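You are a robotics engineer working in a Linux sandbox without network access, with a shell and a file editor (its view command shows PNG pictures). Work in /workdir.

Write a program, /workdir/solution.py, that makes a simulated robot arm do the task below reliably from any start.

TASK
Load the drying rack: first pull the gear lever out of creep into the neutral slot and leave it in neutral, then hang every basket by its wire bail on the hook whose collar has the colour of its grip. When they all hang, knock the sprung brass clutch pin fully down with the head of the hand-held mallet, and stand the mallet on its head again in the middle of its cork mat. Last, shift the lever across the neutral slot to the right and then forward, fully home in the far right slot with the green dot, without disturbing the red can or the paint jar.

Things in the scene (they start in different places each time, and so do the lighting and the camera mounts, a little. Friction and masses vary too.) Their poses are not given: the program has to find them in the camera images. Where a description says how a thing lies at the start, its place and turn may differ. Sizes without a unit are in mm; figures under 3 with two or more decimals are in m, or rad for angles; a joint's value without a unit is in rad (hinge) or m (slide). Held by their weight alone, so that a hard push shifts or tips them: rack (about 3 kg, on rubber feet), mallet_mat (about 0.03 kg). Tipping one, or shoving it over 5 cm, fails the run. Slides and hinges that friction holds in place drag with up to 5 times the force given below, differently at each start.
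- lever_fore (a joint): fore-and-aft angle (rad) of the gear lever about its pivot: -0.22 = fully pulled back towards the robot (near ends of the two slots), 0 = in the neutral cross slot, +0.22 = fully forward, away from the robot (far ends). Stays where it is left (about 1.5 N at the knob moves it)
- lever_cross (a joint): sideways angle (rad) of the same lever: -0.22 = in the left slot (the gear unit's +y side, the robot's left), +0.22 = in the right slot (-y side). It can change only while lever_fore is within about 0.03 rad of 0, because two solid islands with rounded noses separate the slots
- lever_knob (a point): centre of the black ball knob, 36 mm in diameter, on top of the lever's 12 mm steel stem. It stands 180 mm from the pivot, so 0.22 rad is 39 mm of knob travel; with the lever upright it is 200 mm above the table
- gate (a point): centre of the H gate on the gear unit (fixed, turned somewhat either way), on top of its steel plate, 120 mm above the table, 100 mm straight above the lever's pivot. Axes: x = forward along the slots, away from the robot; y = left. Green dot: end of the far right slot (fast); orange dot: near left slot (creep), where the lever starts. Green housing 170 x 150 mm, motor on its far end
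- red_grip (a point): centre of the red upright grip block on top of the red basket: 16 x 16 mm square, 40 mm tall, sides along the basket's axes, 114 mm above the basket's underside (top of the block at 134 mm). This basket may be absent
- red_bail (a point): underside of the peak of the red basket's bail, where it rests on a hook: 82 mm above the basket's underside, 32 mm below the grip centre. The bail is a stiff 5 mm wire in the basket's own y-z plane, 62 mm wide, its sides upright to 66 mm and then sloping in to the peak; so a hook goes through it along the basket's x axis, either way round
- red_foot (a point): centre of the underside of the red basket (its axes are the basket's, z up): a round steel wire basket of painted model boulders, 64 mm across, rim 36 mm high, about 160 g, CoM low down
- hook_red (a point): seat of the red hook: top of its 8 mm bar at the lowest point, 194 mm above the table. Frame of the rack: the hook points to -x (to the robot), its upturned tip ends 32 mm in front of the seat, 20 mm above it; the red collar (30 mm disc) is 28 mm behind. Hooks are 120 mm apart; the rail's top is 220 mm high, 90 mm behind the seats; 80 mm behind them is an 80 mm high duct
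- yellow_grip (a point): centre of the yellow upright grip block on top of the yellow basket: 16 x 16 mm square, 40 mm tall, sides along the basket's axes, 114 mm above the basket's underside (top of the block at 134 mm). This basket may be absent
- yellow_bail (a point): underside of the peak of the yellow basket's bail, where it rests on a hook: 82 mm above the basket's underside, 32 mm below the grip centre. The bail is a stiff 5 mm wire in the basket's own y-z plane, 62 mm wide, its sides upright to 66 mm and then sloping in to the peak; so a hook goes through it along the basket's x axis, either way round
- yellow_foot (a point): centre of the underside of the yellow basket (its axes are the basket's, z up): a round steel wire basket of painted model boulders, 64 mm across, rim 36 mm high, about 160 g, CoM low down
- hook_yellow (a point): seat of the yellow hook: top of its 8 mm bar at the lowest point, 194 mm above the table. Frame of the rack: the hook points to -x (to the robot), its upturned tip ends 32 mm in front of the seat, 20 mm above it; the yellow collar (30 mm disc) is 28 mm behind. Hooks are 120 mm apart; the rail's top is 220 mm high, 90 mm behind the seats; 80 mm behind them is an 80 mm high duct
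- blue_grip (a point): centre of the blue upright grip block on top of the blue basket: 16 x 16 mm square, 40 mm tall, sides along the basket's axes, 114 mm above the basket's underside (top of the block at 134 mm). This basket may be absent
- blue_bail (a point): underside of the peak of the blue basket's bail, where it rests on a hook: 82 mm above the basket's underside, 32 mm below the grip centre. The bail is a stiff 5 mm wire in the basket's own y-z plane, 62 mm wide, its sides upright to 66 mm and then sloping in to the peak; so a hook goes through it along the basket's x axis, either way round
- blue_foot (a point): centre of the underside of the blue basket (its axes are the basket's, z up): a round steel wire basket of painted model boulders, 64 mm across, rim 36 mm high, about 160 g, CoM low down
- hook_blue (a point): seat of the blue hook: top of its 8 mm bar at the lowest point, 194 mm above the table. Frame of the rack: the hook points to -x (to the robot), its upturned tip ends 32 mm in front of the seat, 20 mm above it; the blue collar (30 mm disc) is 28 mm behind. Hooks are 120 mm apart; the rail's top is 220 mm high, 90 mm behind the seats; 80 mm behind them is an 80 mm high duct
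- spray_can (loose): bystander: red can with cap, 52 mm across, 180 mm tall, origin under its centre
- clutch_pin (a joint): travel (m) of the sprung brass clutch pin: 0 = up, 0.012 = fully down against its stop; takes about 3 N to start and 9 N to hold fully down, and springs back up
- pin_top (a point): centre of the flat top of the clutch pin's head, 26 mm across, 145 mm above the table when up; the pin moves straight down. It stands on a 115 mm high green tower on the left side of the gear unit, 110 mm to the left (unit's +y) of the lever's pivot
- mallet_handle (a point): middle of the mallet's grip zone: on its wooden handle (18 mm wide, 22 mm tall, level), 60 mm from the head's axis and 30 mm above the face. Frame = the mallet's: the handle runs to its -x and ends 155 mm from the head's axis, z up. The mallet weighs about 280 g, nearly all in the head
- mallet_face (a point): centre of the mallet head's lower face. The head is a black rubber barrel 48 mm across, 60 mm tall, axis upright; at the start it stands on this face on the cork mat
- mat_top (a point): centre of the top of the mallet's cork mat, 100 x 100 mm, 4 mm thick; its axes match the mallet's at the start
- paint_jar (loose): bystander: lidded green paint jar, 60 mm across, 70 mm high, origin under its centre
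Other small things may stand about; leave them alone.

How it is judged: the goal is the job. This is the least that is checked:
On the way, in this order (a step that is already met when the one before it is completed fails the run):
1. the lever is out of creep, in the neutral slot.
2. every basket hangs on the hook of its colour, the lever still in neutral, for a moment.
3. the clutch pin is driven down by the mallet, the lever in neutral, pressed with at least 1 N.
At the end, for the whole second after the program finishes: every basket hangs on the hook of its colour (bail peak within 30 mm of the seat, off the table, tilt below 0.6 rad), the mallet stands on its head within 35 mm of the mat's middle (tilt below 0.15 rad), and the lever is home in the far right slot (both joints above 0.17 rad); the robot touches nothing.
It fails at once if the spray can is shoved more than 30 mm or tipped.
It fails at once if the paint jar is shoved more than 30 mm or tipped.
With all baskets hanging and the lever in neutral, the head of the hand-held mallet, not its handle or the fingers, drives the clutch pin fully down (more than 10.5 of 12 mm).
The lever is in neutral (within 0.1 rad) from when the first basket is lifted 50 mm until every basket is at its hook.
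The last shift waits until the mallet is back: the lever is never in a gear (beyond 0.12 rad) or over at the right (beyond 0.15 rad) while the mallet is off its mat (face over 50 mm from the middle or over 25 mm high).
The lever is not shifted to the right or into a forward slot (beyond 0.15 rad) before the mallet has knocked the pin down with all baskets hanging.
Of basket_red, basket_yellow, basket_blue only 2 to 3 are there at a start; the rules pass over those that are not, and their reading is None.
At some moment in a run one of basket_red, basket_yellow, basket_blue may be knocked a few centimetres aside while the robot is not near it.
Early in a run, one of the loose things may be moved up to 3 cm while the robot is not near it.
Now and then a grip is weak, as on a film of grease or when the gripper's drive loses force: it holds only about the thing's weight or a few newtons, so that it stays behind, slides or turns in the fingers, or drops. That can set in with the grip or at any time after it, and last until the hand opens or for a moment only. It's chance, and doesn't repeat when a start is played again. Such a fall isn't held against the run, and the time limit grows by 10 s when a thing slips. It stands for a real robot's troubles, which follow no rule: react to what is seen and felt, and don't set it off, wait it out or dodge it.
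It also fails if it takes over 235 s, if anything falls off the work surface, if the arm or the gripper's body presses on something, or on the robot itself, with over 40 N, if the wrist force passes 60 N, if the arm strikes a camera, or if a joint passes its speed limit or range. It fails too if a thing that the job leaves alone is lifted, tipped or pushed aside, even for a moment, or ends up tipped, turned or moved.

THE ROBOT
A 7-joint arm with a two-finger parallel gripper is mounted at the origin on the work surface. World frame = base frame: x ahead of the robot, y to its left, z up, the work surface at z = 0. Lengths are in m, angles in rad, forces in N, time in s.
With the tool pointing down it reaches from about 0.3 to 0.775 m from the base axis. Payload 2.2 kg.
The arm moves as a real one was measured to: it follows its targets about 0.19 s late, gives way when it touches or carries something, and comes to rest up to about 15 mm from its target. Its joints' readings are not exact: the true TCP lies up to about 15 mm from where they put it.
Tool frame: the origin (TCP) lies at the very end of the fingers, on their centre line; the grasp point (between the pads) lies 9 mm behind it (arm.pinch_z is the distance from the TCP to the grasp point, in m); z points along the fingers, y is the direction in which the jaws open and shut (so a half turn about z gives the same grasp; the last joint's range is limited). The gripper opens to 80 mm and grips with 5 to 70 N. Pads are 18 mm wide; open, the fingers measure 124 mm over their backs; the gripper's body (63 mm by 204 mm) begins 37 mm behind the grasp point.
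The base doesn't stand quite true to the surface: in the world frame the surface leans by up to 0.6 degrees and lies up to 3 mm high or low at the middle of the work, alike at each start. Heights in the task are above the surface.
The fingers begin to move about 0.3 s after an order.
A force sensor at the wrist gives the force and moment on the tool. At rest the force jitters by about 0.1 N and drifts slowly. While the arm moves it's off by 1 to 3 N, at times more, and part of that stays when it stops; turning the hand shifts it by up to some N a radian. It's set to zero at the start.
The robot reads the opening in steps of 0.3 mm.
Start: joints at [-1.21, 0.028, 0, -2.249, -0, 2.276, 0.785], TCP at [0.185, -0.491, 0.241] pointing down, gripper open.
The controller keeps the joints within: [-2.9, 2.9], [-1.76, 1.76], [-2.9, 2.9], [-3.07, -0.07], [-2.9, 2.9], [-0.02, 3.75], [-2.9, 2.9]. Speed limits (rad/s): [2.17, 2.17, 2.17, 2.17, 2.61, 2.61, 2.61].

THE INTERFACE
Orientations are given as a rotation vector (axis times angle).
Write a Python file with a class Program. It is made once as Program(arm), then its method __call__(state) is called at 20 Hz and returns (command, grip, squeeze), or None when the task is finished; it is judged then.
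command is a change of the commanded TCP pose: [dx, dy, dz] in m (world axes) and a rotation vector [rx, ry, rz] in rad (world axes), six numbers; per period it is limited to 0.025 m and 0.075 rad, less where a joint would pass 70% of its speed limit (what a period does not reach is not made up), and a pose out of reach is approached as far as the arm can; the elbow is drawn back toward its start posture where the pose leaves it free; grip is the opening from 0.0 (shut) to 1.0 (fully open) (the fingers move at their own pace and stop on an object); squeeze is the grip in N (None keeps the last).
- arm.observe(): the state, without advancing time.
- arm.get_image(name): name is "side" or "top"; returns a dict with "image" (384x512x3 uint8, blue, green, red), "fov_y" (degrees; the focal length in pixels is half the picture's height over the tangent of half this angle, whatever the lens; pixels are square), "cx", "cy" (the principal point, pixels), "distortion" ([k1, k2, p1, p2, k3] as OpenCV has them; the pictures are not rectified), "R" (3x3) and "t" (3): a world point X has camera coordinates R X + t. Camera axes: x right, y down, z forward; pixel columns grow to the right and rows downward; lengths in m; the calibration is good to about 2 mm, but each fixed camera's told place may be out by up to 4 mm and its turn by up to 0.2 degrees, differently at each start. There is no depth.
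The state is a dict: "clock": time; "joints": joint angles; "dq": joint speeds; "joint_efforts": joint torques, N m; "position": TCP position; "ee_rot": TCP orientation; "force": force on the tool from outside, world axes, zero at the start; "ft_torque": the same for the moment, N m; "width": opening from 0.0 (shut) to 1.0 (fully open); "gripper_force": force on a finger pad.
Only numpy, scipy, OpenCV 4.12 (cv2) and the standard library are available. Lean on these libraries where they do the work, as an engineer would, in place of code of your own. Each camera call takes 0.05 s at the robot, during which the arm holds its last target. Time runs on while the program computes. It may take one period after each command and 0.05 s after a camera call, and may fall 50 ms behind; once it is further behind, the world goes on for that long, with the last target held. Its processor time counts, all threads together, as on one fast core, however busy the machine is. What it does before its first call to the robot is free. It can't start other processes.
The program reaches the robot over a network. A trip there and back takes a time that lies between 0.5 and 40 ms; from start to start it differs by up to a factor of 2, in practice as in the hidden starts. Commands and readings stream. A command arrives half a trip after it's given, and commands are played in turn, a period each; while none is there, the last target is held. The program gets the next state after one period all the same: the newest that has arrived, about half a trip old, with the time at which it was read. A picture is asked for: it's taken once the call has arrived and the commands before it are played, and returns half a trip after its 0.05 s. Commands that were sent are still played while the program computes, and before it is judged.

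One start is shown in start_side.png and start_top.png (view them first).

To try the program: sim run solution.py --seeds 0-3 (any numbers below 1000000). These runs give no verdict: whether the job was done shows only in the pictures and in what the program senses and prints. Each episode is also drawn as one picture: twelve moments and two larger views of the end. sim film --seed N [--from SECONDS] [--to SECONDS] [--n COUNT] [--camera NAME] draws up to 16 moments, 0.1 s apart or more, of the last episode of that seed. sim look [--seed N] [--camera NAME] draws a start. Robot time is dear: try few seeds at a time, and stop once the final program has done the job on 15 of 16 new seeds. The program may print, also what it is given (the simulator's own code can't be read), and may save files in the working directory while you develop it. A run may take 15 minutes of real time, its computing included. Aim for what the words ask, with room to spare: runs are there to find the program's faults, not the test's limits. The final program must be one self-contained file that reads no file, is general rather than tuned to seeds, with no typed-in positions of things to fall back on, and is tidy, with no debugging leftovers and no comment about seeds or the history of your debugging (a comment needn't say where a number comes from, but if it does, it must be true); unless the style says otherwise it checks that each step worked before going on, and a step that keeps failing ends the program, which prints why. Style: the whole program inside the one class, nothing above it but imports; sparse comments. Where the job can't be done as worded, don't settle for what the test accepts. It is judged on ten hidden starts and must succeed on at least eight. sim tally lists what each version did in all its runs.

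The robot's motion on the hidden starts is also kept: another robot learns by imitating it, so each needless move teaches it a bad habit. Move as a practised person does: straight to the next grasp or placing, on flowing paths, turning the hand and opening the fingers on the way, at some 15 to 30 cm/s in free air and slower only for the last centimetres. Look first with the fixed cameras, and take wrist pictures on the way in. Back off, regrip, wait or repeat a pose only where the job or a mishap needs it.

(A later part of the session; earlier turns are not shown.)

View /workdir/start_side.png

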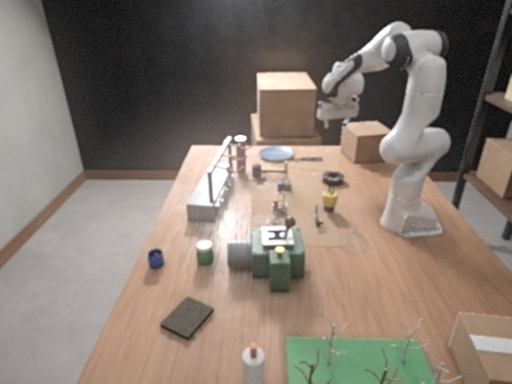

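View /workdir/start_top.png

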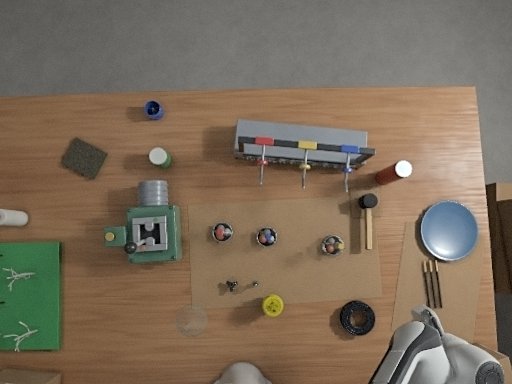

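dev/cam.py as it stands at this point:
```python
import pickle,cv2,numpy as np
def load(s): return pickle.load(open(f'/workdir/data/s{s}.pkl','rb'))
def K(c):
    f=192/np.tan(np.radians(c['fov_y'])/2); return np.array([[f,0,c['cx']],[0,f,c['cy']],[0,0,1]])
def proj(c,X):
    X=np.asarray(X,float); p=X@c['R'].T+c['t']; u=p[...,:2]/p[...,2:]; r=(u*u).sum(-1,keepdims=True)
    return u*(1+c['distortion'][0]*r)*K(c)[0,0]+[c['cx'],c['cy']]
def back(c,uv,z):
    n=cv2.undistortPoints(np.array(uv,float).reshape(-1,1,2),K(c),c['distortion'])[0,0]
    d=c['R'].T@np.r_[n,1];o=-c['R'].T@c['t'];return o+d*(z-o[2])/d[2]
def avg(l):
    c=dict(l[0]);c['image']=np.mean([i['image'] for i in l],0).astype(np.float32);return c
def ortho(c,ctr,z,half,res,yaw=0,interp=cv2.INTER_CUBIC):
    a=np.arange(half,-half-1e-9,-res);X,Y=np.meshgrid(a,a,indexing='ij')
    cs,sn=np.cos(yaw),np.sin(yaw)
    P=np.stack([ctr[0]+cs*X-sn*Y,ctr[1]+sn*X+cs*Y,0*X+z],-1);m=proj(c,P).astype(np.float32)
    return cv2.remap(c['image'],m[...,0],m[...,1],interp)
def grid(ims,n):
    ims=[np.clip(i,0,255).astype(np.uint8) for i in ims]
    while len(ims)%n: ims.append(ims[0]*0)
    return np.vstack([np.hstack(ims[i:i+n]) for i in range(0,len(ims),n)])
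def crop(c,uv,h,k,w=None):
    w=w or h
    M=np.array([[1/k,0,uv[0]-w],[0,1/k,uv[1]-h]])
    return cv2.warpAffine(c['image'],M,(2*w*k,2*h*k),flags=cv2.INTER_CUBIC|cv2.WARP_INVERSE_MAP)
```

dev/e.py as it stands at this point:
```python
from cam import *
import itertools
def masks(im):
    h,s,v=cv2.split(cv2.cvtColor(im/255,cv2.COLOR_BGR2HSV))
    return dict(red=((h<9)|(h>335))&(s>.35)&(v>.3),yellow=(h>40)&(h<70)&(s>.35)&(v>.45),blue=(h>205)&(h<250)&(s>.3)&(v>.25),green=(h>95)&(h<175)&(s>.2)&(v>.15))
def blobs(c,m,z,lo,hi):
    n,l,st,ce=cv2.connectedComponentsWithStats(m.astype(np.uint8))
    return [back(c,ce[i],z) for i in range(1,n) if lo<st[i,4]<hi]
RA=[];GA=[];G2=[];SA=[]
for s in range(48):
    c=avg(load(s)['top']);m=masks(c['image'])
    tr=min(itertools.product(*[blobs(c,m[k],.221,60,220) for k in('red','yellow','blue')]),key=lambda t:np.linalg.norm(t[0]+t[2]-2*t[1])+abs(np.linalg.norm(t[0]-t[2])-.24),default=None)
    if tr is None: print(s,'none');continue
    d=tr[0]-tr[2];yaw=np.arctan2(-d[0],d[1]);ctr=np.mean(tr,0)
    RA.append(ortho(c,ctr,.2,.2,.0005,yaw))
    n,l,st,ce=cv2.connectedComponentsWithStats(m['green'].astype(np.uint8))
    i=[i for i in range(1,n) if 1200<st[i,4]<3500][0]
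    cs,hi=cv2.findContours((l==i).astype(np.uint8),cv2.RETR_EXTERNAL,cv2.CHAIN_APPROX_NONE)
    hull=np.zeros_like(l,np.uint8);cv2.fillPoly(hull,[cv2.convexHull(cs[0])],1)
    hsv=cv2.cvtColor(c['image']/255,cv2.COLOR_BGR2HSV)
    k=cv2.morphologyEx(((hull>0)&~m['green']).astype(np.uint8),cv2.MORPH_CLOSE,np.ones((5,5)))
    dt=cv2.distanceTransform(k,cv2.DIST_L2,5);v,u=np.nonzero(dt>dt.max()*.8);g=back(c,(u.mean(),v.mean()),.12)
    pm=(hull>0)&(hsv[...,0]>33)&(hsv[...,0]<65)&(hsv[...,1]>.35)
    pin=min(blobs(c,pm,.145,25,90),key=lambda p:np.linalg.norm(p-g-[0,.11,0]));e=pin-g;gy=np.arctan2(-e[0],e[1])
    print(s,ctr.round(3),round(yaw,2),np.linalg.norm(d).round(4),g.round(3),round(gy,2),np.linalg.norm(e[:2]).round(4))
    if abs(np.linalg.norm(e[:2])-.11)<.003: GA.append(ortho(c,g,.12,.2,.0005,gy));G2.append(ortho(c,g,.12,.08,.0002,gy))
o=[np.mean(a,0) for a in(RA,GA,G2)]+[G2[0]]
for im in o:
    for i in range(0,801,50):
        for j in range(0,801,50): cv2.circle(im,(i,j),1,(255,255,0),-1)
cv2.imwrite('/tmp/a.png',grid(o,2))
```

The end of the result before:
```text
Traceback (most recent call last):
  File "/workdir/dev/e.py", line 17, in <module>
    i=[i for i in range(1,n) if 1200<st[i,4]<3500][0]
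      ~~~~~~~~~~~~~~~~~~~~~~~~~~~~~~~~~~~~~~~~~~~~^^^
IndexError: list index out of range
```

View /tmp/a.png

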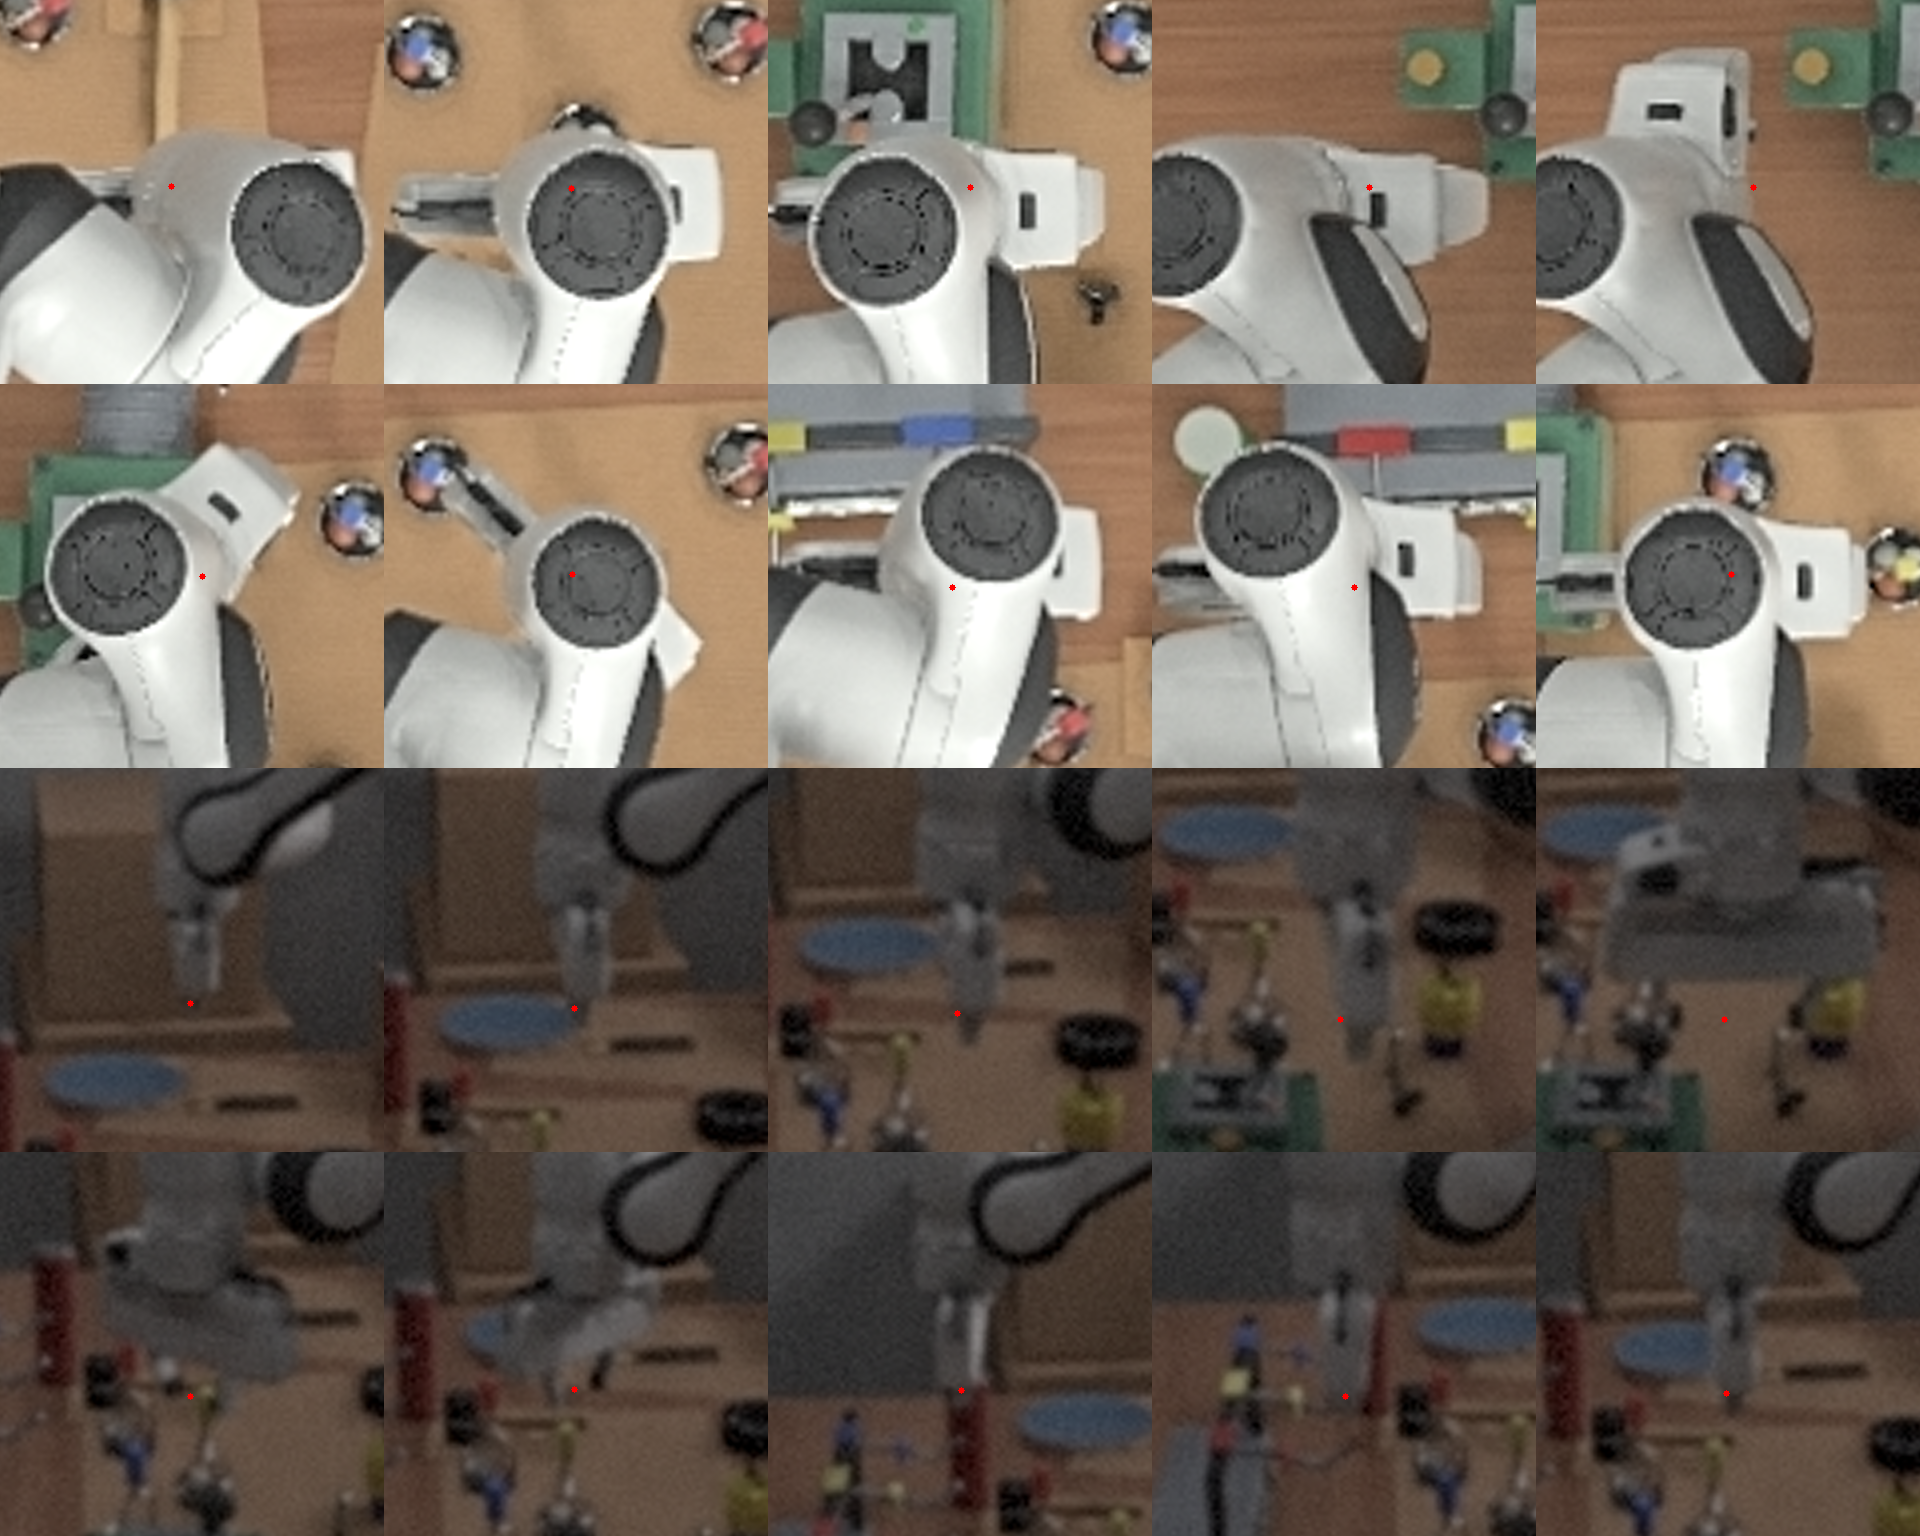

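```bash
cd /workdir/dev; sed -i "s/n,l,st,ce=cv2.connectedComponentsWithStats(m\['green'\].astype(np.uint8))/n,l,st,ce=cv2.connectedComponentsWithStats(cv2.morphologyEx(m['green'].astype(np.uint8),cv2.MORPH_CLOSE,np.ones((5,5))))/; s/1200<st\[i,4\]<3500/800<st[i,4]<4000/; s/(h>95)&(h<175)&(s>.2)/(h>75)\&(h<175)\&(s>.15)/" e.py; python3 e.py
```

```text
0 [ 0.693 -0.076  0.221] 0.05 0.2413 [0.428 0.31  0.12 ] 0.35 0.1101
1 [ 0.737 -0.027  0.221] 0.03 0.2409 [0.497 0.183 0.12 ] -0.04 0.1097
2 [ 0.718 -0.076  0.221] -0.07 0.2431 [0.391 0.359 0.12 ] -0.09 0.1046
3 [ 0.641 -0.017  0.221] 0.08 0.2419 [0.404 0.338 0.12 ] -0.05 0.1134
4 [ 0.622 -0.118  0.221] -0.07 0.2431 [0.507 0.355 0.12 ] 0.15 0.1094
5 [0.682 0.036 0.221] 0.06 0.2397 [0.445 0.325 0.12 ] -0.1 0.1122
6 [ 0.603 -0.079  0.221] 0.12 0.2408 [0.459 0.348 0.12 ] -0.04 0.112
7 [ 0.728 -0.043  0.221] 0.01 0.241 [0.437 0.364 0.12 ] 0.34 0.1098
8 [ 0.594 -0.091  0.221] -0.02 0.2434 [0.53  0.306 0.12 ] -0.06 0.1124
9 [ 0.605 -0.129  0.221] -0.13 0.2424 [0.578 0.325 0.12 ] 0.26 0.1106
10 [ 0.764 -0.106  0.221] -0.09 0.2421 [0.502 0.176 0.12 ] -0.04 0.1135
11 [ 0.591 -0.212  0.221] -0.4 0.2432 [0.508 0.192 0.12 ] -0.49 0.1111
12 [ 0.791 -0.065  0.221] -0.09 0.2415 [0.531 0.278 0.12 ] -0.17 0.1122
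13 [0.695 0.043 0.221] -0.04 0.2413 [0.398 0.357 0.12 ] -0.14 0.111
14 [0.734 0.03  0.221] 0.39 0.2407 [0.392 0.37  0.12 ] 0.17 0.1071
15 [ 0.639 -0.131  0.221] -0.26 0.2416 [0.581 0.224 0.12 ] -0.05 0.1084
16 [ 0.688 -0.112  0.221] -0.03 0.2409 [0.573 0.232 0.12 ] -0.06 0.1112
17 [ 0.716 -0.172  0.221] -0.21 0.241 [0.553 0.243 0.12 ] -0.01 0.113
18 [ 0.718 -0.1    0.221] -0.08 0.241 [0.47  0.362 0.12 ] 0.36 0.1094
19 [ 0.748 -0.155  0.221] -0.18 0.2412 [0.513 0.381 0.12 ] 0.15 0.1062
20 [ 0.722 -0.028  0.221] 0.08 0.2409 [0.533 0.281 0.12 ] 0.24 0.1069
21 [ 0.616 -0.06   0.221] -0.16 0.241 [0.562 0.316 0.12 ] -0.25 0.1116
22 [ 0.729 -0.116  0.221] 0.16 0.2423 [0.447 0.307 0.12 ] 0.25 0.1095
23 [ 0.64  -0.122  0.221] -0.16 0.242 [0.428 0.355 0.12 ] -0.01 0.1128
24 [ 0.729 -0.128  0.221] -0.1 0.2405 [0.434 0.352 0.12 ] -0.08 0.112
Traceback (most recent call last):
  File "/workdir/dev/e.py", line 24, in <module>
    pin=min(blobs(c,pm,.145,25,90),key=lambda p:np.linalg.norm(p-g-[0,.11,0]));e=pin-g;gy=np.arctan2(-e[0],e[1])
ValueError: min() iterable argument is empty
```

```bash
cd /workdir/dev; sed -i "s/,key=lambda p:np.linalg.norm(p-g-\[0,.11,0\]))/,key=lambda p:np.linalg.norm(p-g-[0,.11,0]),default=g)/" e.py; python3 e.py | tail -23
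```

View /tmp/a.png

```text
11 [ 0.591 -0.212  0.221] -0.4 0.2432 [0.508 0.192 0.12 ] -0.49 0.1111
12 [ 0.791 -0.065  0.221] -0.09 0.2415 [0.531 0.278 0.12 ] -0.17 0.1122
13 [0.695 0.043 0.221] -0.04 0.2413 [0.398 0.357 0.12 ] -0.14 0.111
14 [0.734 0.03  0.221] 0.39 0.2407 [0.392 0.37  0.12 ] 0.17 0.1071
15 [ 0.639 -0.131  0.221] -0.26 0.2416 [0.581 0.224 0.12 ] -0.05 0.1084
16 [ 0.688 -0.112  0.221] -0.03 0.2409 [0.573 0.232 0.12 ] -0.06 0.1112
17 [ 0.716 -0.172  0.221] -0.21 0.241 [0.553 0.243 0.12 ] -0.01 0.113
18 [ 0.718 -0.1    0.221] -0.08 0.241 [0.47  0.362 0.12 ] 0.36 0.1094
19 [ 0.748 -0.155  0.221] -0.18 0.2412 [0.513 0.381 0.12 ] 0.15 0.1062
20 [ 0.722 -0.028  0.221] 0.08 0.2409 [0.533 0.281 0.12 ] 0.24 0.1069
21 [ 0.616 -0.06   0.221] -0.16 0.241 [0.562 0.316 0.12 ] -0.25 0.1116
22 [ 0.729 -0.116  0.221] 0.16 0.2423 [0.447 0.307 0.12 ] 0.25 0.1095
23 [ 0.64  -0.122  0.221] -0.16 0.242 [0.428 0.355 0.12 ] -0.01 0.1128
24 [ 0.729 -0.128  0.221] -0.1 0.2405 [0.434 0.352 0.12 ] -0.08 0.112
25 [ 0.755 -0.157  0.221] -0.07 0.2406 [0.442 0.206 0.12 ] -0.0 0.0
26 [ 0.714 -0.     0.221] 0.23 0.2398 [0.453 0.264 0.12 ] 0.02 0.1117
27 [ 0.766 -0.01   0.221] 0.07 0.241 [0.579 0.286 0.12 ] -0.06 0.1119
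28 [ 0.696 -0.114  0.221] -0.29 0.2415 [0.574 0.341 0.12 ] -0.08 0.0814
29 [ 0.745 -0.137  0.221] -0.16 0.2408 [0.422 0.237 0.12 ] -0.13 0.1126
30 [ 0.725 -0.157  0.221] -0.06 0.24 [0.478 0.262 0.12 ] -0.18 0.1114
31 [ 0.703 -0.066  0.221] 0.11 0.2411 [0.544 0.319 0.12 ] 0.03 0.1131
32 [ 0.614 -0.011  0.221] -0.0 0.2425 [0.471 0.289 0.12 ] 0.09 0.1107
33 [ 0.749 -0.169  0.221] -0.18 0.241 [0.379 0.266 0.12 ] -0.03 0.1124
Traceback (most recent call last):
  File "/workdir/dev/e.py", line 17, in <module>
    i=[i for i in range(1,n) if 800<st[i,4]<4000][0]
      ~~~~~~~~~~~~~~~~~~~~~~~~~~~~~~~~~~~~~~~~~~~^^^
IndexError: list index out of range
```

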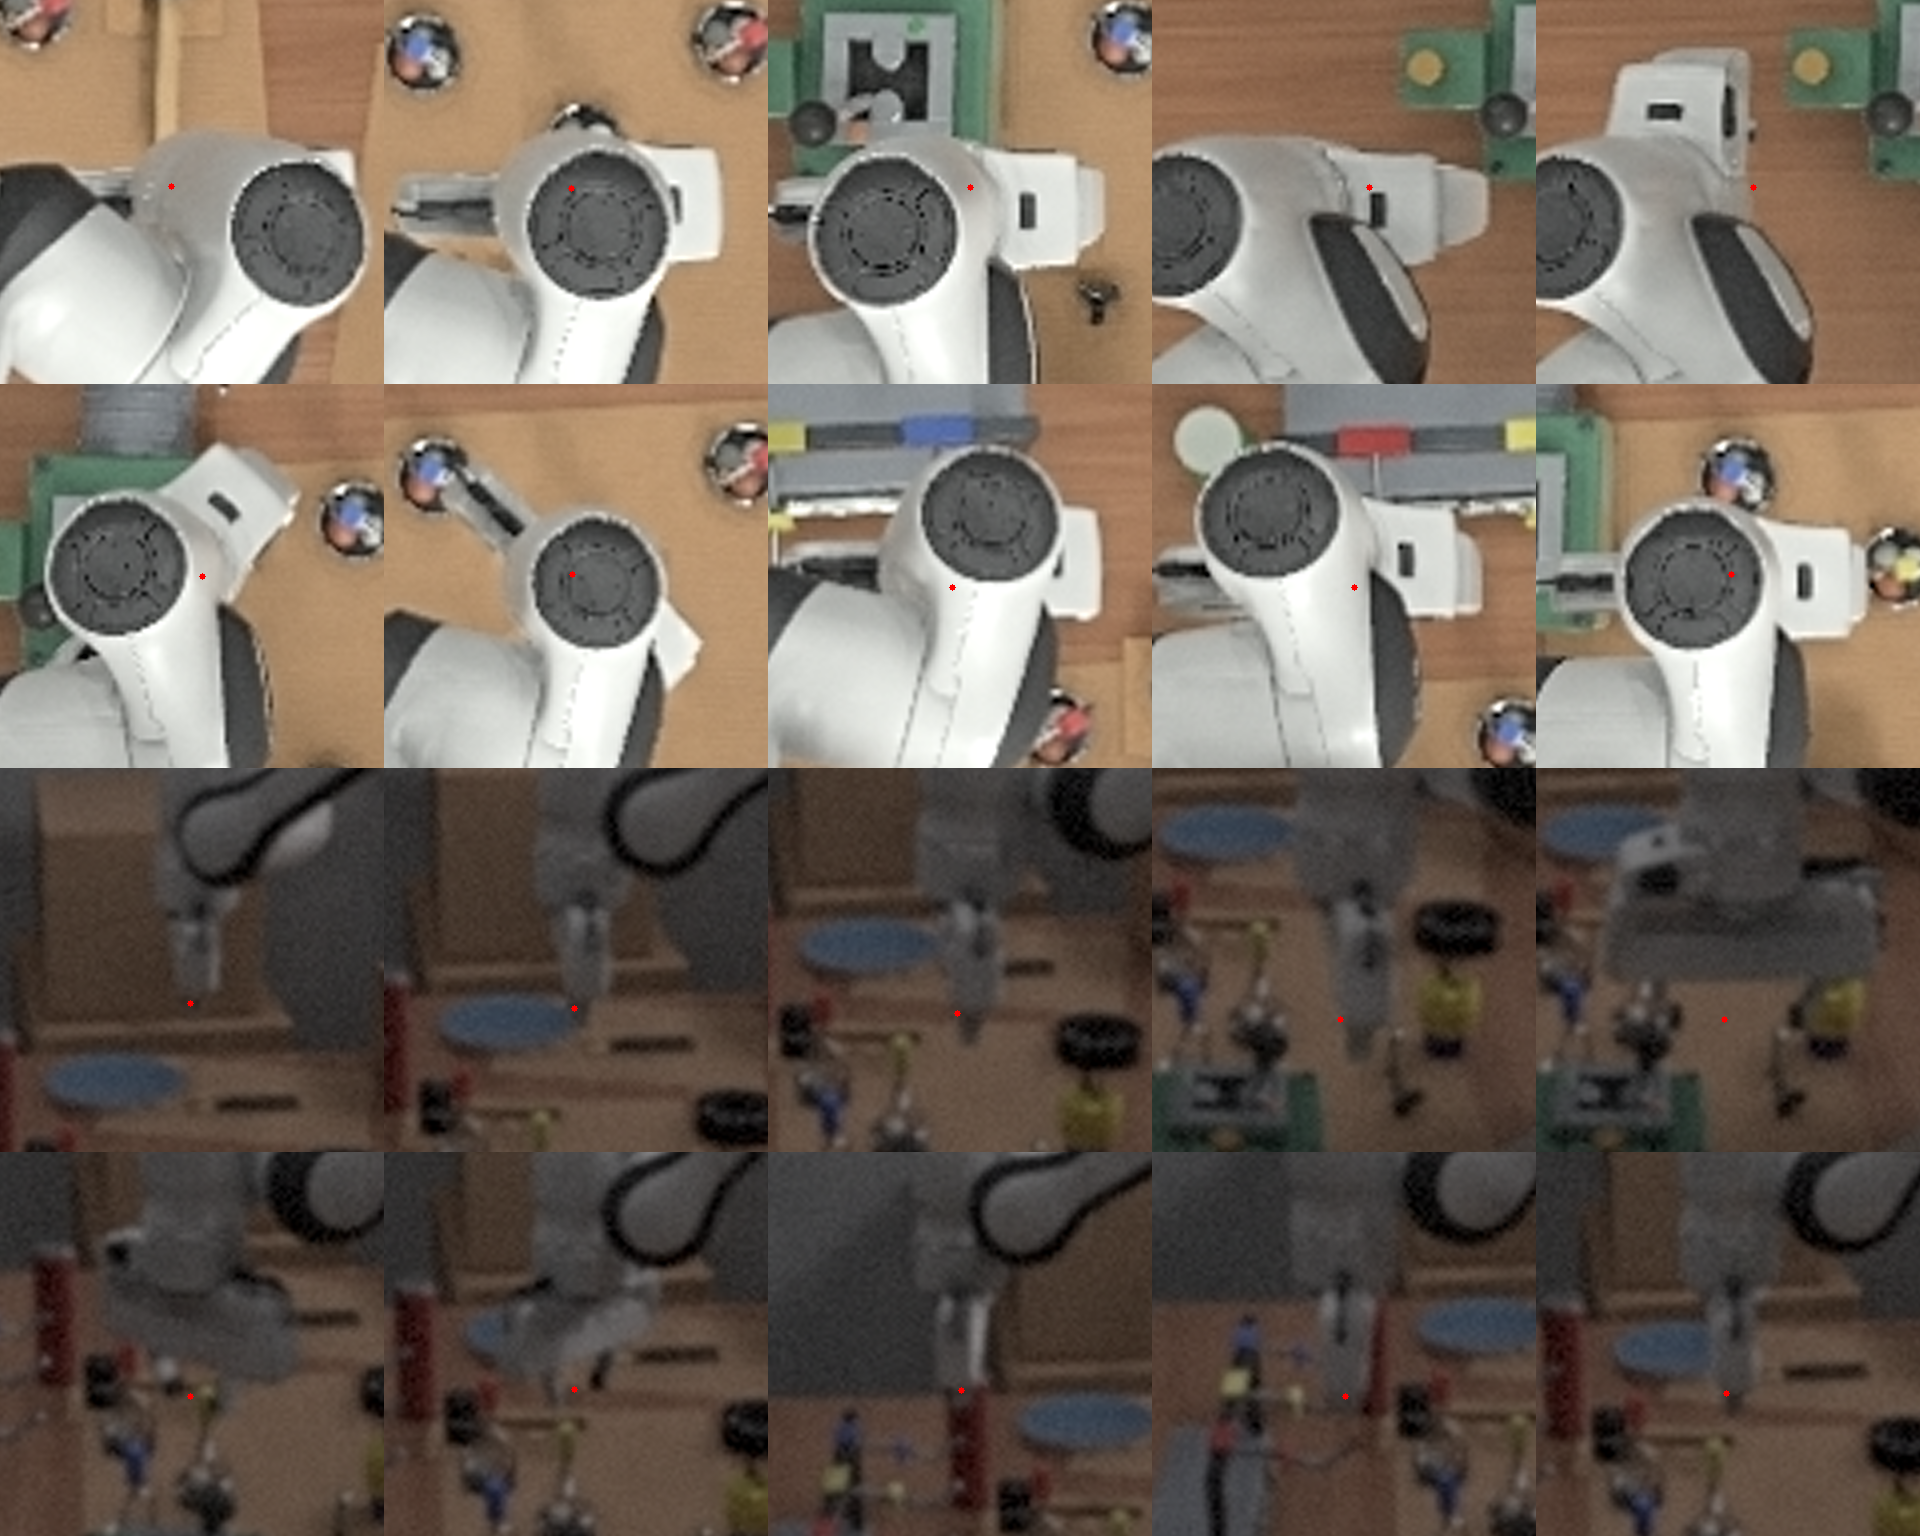

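```bash
cd /workdir/dev; rm /tmp/a.png; sed -i "s/for s in range(48)/for s in range(34)/" e.py; python3 e.py | tail -1
```

View /tmp/a.png

```text
33 [ 0.749 -0.169  0.221] -0.18 0.241 [0.379 0.266 0.12 ] -0.03 0.1124
```

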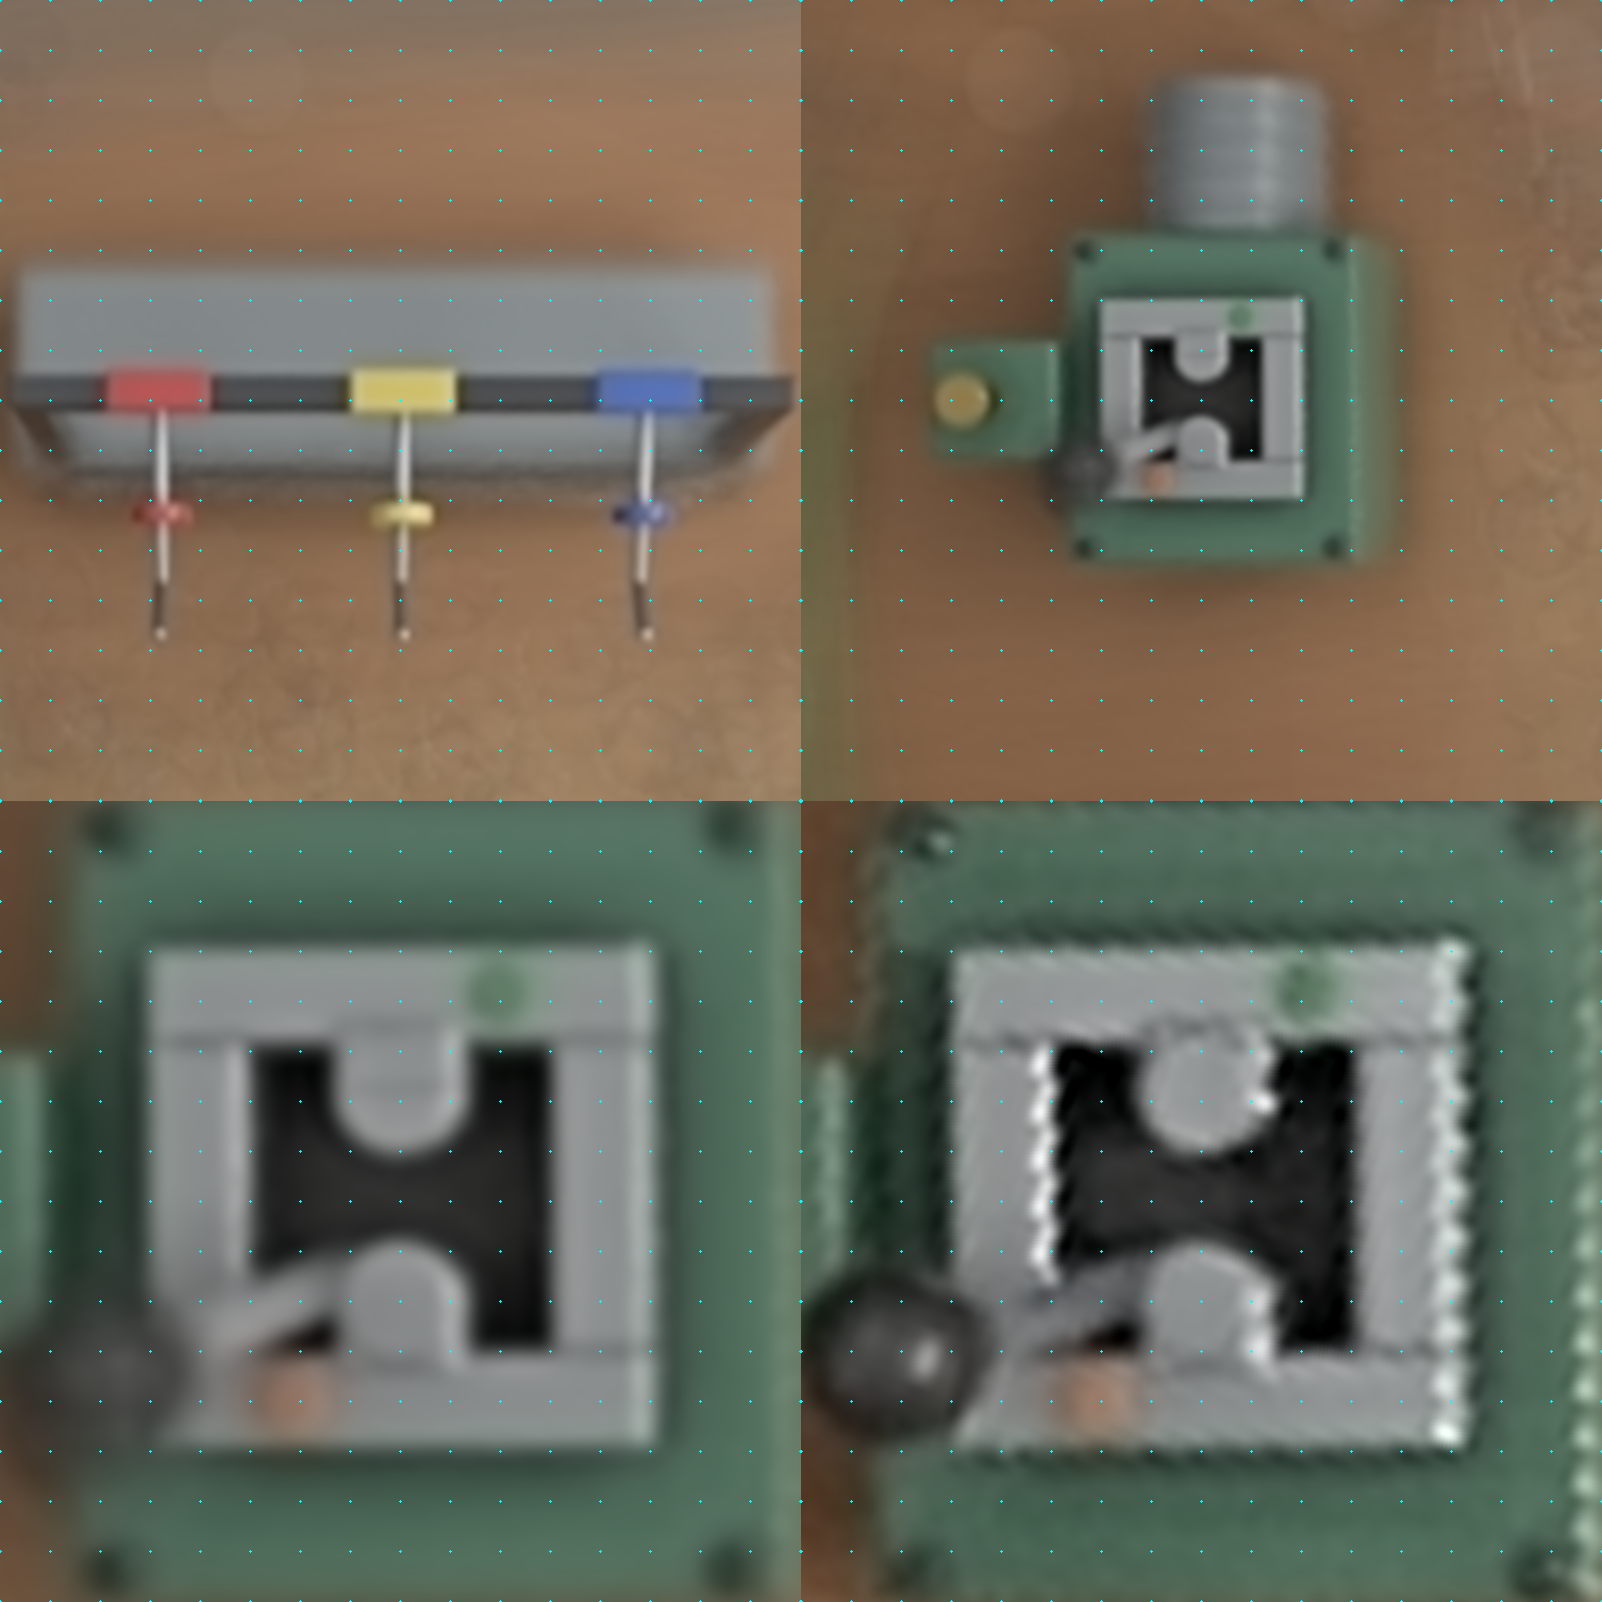

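```bash
cd /workdir/dev; cat > f.py <<'E'
from cam import *
from scipy.optimize import least_squares
from scipy.special import expit
def cover(c,shapes,pix):
    W=np.ones((len(shapes)+1,len(pix)));f=K(c)[0,0];free=np.ones(len(pix))
    for i in range(len(shapes),0,-1):
        P,r=shapes[i-1];P=np.array(P,float).reshape(-1,3);u=proj(c,P);r=r*f/(P.mean(0)@c['R'][2]+c['t'][2])
        if len(u)<3:
            e=u[-1]-u[0];d=pix-u[0];d=d-np.clip(d@e/(e@e+1e-9),0,1)[:,None]*e;sd=np.hypot(*d.T)
        else:
            u=u[cv2.convexHull(u.astype(np.float32),returnPoints=False)[:,0]];e=np.roll(u,-1,0)-u;n=e[:,::-1]*[1,-1]/np.hypot(*e.T)[:,None]
            sd=(n@pix.T-(n*u).sum(1)[:,None]).max(0)
        a=expit((r-sd)/.3)
        if len(P)==2: a=a-expit((-r-sd)/.3)
        W[i]=a*free;free=free*(1-a)
    W[0]=free;return W.T
def model(x,g):
    cs,sn=np.cos(x[2]),np.sin(x[2]);R=np.array([[cs,-sn,0],[sn,cs,0],[0,0,1]]);T=lambda p:np.array(p,float).reshape(-1,3)@R.T/1e3+[x[0]/1e3,x[1]/1e3,0]
    S=[([0,0,3],g[16]),([0,0,35],g[17]),([0,0,g[19]],g[18])]+[(g[4*i:4*i+3],g[4*i+3]) for i in range(4)]
    for k in(1,-1): S+=[([[0,31*k,36],[0,31*k,66]],2.5),([[0,31*k,66],[0,0,85]],2.5)]
    S+=[([[a,b,z] for a in(8,-8) for b in(8,-8) for z in(94,134)],0),([[a,b,134] for a in(8,-8) for b in(8,-8)],0)]
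    return [(T(p),r/1e3) for p,r in S]
B={0:[(313,225,-1),(367,243,.3),(382,196,-.6)],1:[(946,220,-.6),(1006,254,.2),(1062,215,.6)],2:[(1580,260,.2),(1665,204,0),(1694,302,.2)],3:[(293,615,.3),(468,656,.2)],4:[(963,623,.1),(1021,669,.7)],5:[(1552,663,0),(1626,596,-.5),(1761,600,.8)],6:[(243,1050,-.2),(347,1082,-.3),(464,1085,.6)],7:[(943,1072,0),(1038,1013,-.5),(1072,1086,-.4)]}
D=[]
for s,l in B.items():
  c=avg(load(s)['top'])
  for u,v,a in l:
    uv=np.array(((u%645)/1.5+40,(v%405)/1.5+70));X=back(c,uv,.03)
    pix=np.array([(i,j) for i in range(-15,16) for j in range(-15,16) if i*i+j*j<200])+uv.round().astype(int)
    D.append([c,pix,c['image'][pix[:,1],pix[:,0]],np.r_[X[:2]*1e3,a]])
g=np.array([2,17,20,9, 14,5,20,12, -13,4,20,13, 2,-15,20,11, 30,34,29,30.])
def res(x,g,d,full=False):
    W=cover(d[0],model(x,g),d[1]);C=np.linalg.solve(W.T@W+.02*np.eye(W.shape[1]),W.T@d[2]+2)
    return (W,C) if full else (W@C-d[2]).ravel()
for it in range(5):
    for d in D: d[3]=least_squares(res,d[3],args=(g,d),x_scale=[1,1,.05]).x
    r=least_squares(lambda g:np.concatenate([res(d[3],g,d) for d in D]),g,max_nfev=5);g=r.x;print(r.fun.std(),g.round(1))
def rot(g,a):
    g=g.copy()
    for i in range(4): z=complex(*g[4*i:4*i+2])*np.exp(1j*a);g[4*i:4*i+2]=z.real,z.imag
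    return g
for a in np.arange(-.2,.21,.04): print(round(a,2),np.concatenate([res(d[3]-[0,0,a],rot(g,a),d) for d in D]).std().round(3))
Cs=np.array([res(d[3],g,d,True)[1] for d in D]);print(np.median(Cs,0).round(),Cs.std(0).round(),Cs[:,-1].round(),np.round([d[3][2] for d in D],2))
E
OMP_NUM_THREADS=1 python3 f.py
cat > h.py <<'E'
from cam import *
from scipy.optimize import least_squares
from scipy.spatial.transform import Rotation as Ro
def fk(q):
    T=np.eye(4)
    for (a,d,al),t in zip([(0,.333,0),(0,0,-1),(0,.316,1),(.0825,0,1),(-.0825,.384,-1),(0,0,1),(.088,0,1),(0,.2192,0)],[*q,-np.pi/4]):
        ca,sa=1-abs(al),al;c,s=np.cos(t),np.sin(t)
        T=T@np.array([[c,-s,0,a],[s*ca,c*ca,-sa,-d*sa],[s*sa,c*sa,ca,d*ca],[0,0,0,1]])
    return T
if __name__=='__main__':
 o=[]
 for z,half,y0 in((-.30,.05,0),(-.15,.05,.06)):
  for s in('p1','p2'):
   for h in load(s)['shots'][1:11]:
    T=fk(h['state']['joints']);a=np.linspace(-half,half,190);X,Y=np.meshgrid(-a,a+y0,indexing='ij')
    m=proj(h['top'],np.stack([X,Y,X*0+z],-1)@T[:3,:3].T+T[:3,3]).astype(np.float32)
    im=cv2.remap(h['top']['image'],m[...,0],m[...,1],cv2.INTER_CUBIC);cv2.circle(im,(95,95),2,(0,0,255),-1);o.append(im)
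 cv2.imwrite('/tmp/a.png',grid(o,10))
E
python3 h.py
```

View /tmp/a.png

```text
21.11974345402212 [  0.4  16.3  21.6   7.9  12.4   6.2  25.6  10.7 -12.1   4.4  21.9  11.7
   2.  -15.2  24.8  11.6  33.7  32.7  28.4  27.8]
20.75779192806564 [  0.1  16.7  23.9   7.4  12.1   6.5  25.2  10.7 -12.2   4.4  23.6  11.5
   2.1 -15.2  25.   11.7  36.2  32.8  28.4  28.5]
20.714887032077705 [ -0.1  16.7  24.7   7.3  11.9   6.6  25.1  10.7 -12.3   4.3  24.2  11.5
   2.2 -15.1  25.1  11.7  37.   32.8  28.4  28.6]
20.705766694257473 [ -0.2  16.8  25.    7.3  11.9   6.7  25.1  10.7 -12.4   4.2  24.4  11.4
   2.3 -15.1  25.1  11.7  37.2  32.7  28.4  28.6]
20.702825331456857 [ -0.3  16.8  25.1   7.3  11.9   6.8  25.1  10.7 -12.4   4.2  24.4  11.4
   2.4 -15.1  25.1  11.7  37.3  32.7  28.4  28.6]
-0.2 21.832
-0.16 21.653
-0.12 21.419
-0.08 21.136
-0.04 20.85
0.0 20.703
0.04 20.787
0.08 21.012
0.12 21.275
0.16 21.477
0.2 21.658
[[ 87. 114. 142.]
 [ 77.  97. 112.]
 [125. 137. 152.]
 [ 26.  32.  41.]
 [ 92. 106. 128.]
 [129. 132. 138.]
 [ 93. 114. 154.]
 [155. 165. 168.]
 [ 67.  79.  85.]
 [ 65.  75.  93.]
 [ 54.  70.  91.]
 [163. 164. 169.]
 [ 99. 106. 131.]
 [123. 117. 182.]] [[10. 13. 16.]
 [13. 15. 18.]
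 [20. 20. 21.]
 [10. 11. 11.]
 [27. 21. 21.]
 [21. 22. 24.]
 [13. 13. 16.]
 [21. 20. 22.]
 [55. 50. 49.]
 [29. 29. 30.]
 [68. 66. 74.]
 [51. 47. 41.]
 [32. 35. 32.]
 [26. 43. 50.]] [[ 87.  94. 168.]
 [144. 202. 213.]
 [157. 115. 100.]
 [172. 128. 119.]
 [156. 218. 225.]
 [101. 106. 184.]
 [123. 175. 195.]
 [134.  96.  85.]
 [ 89.  95. 154.]
 [143. 197. 217.]
 [113. 124. 195.]
 [109.  82.  76.]
 [134. 186. 204.]
 [111. 162. 181.]
 [135.  96.  86.]
 [ 94. 111. 187.]
 [102.  74.  75.]
 [122. 173. 187.]
 [ 82.  94. 161.]
 [133. 188. 207.]
 [167. 120. 103.]
 [109. 112. 185.]] [-1.06  0.29 -0.59 -0.65  0.11  0.51  0.32  0.07  0.14  0.44  0.15  0.21
  0.72 -0.08 -0.41  0.84 -0.23 -0.53  0.58  0.12 -0.44 -0.34]
```

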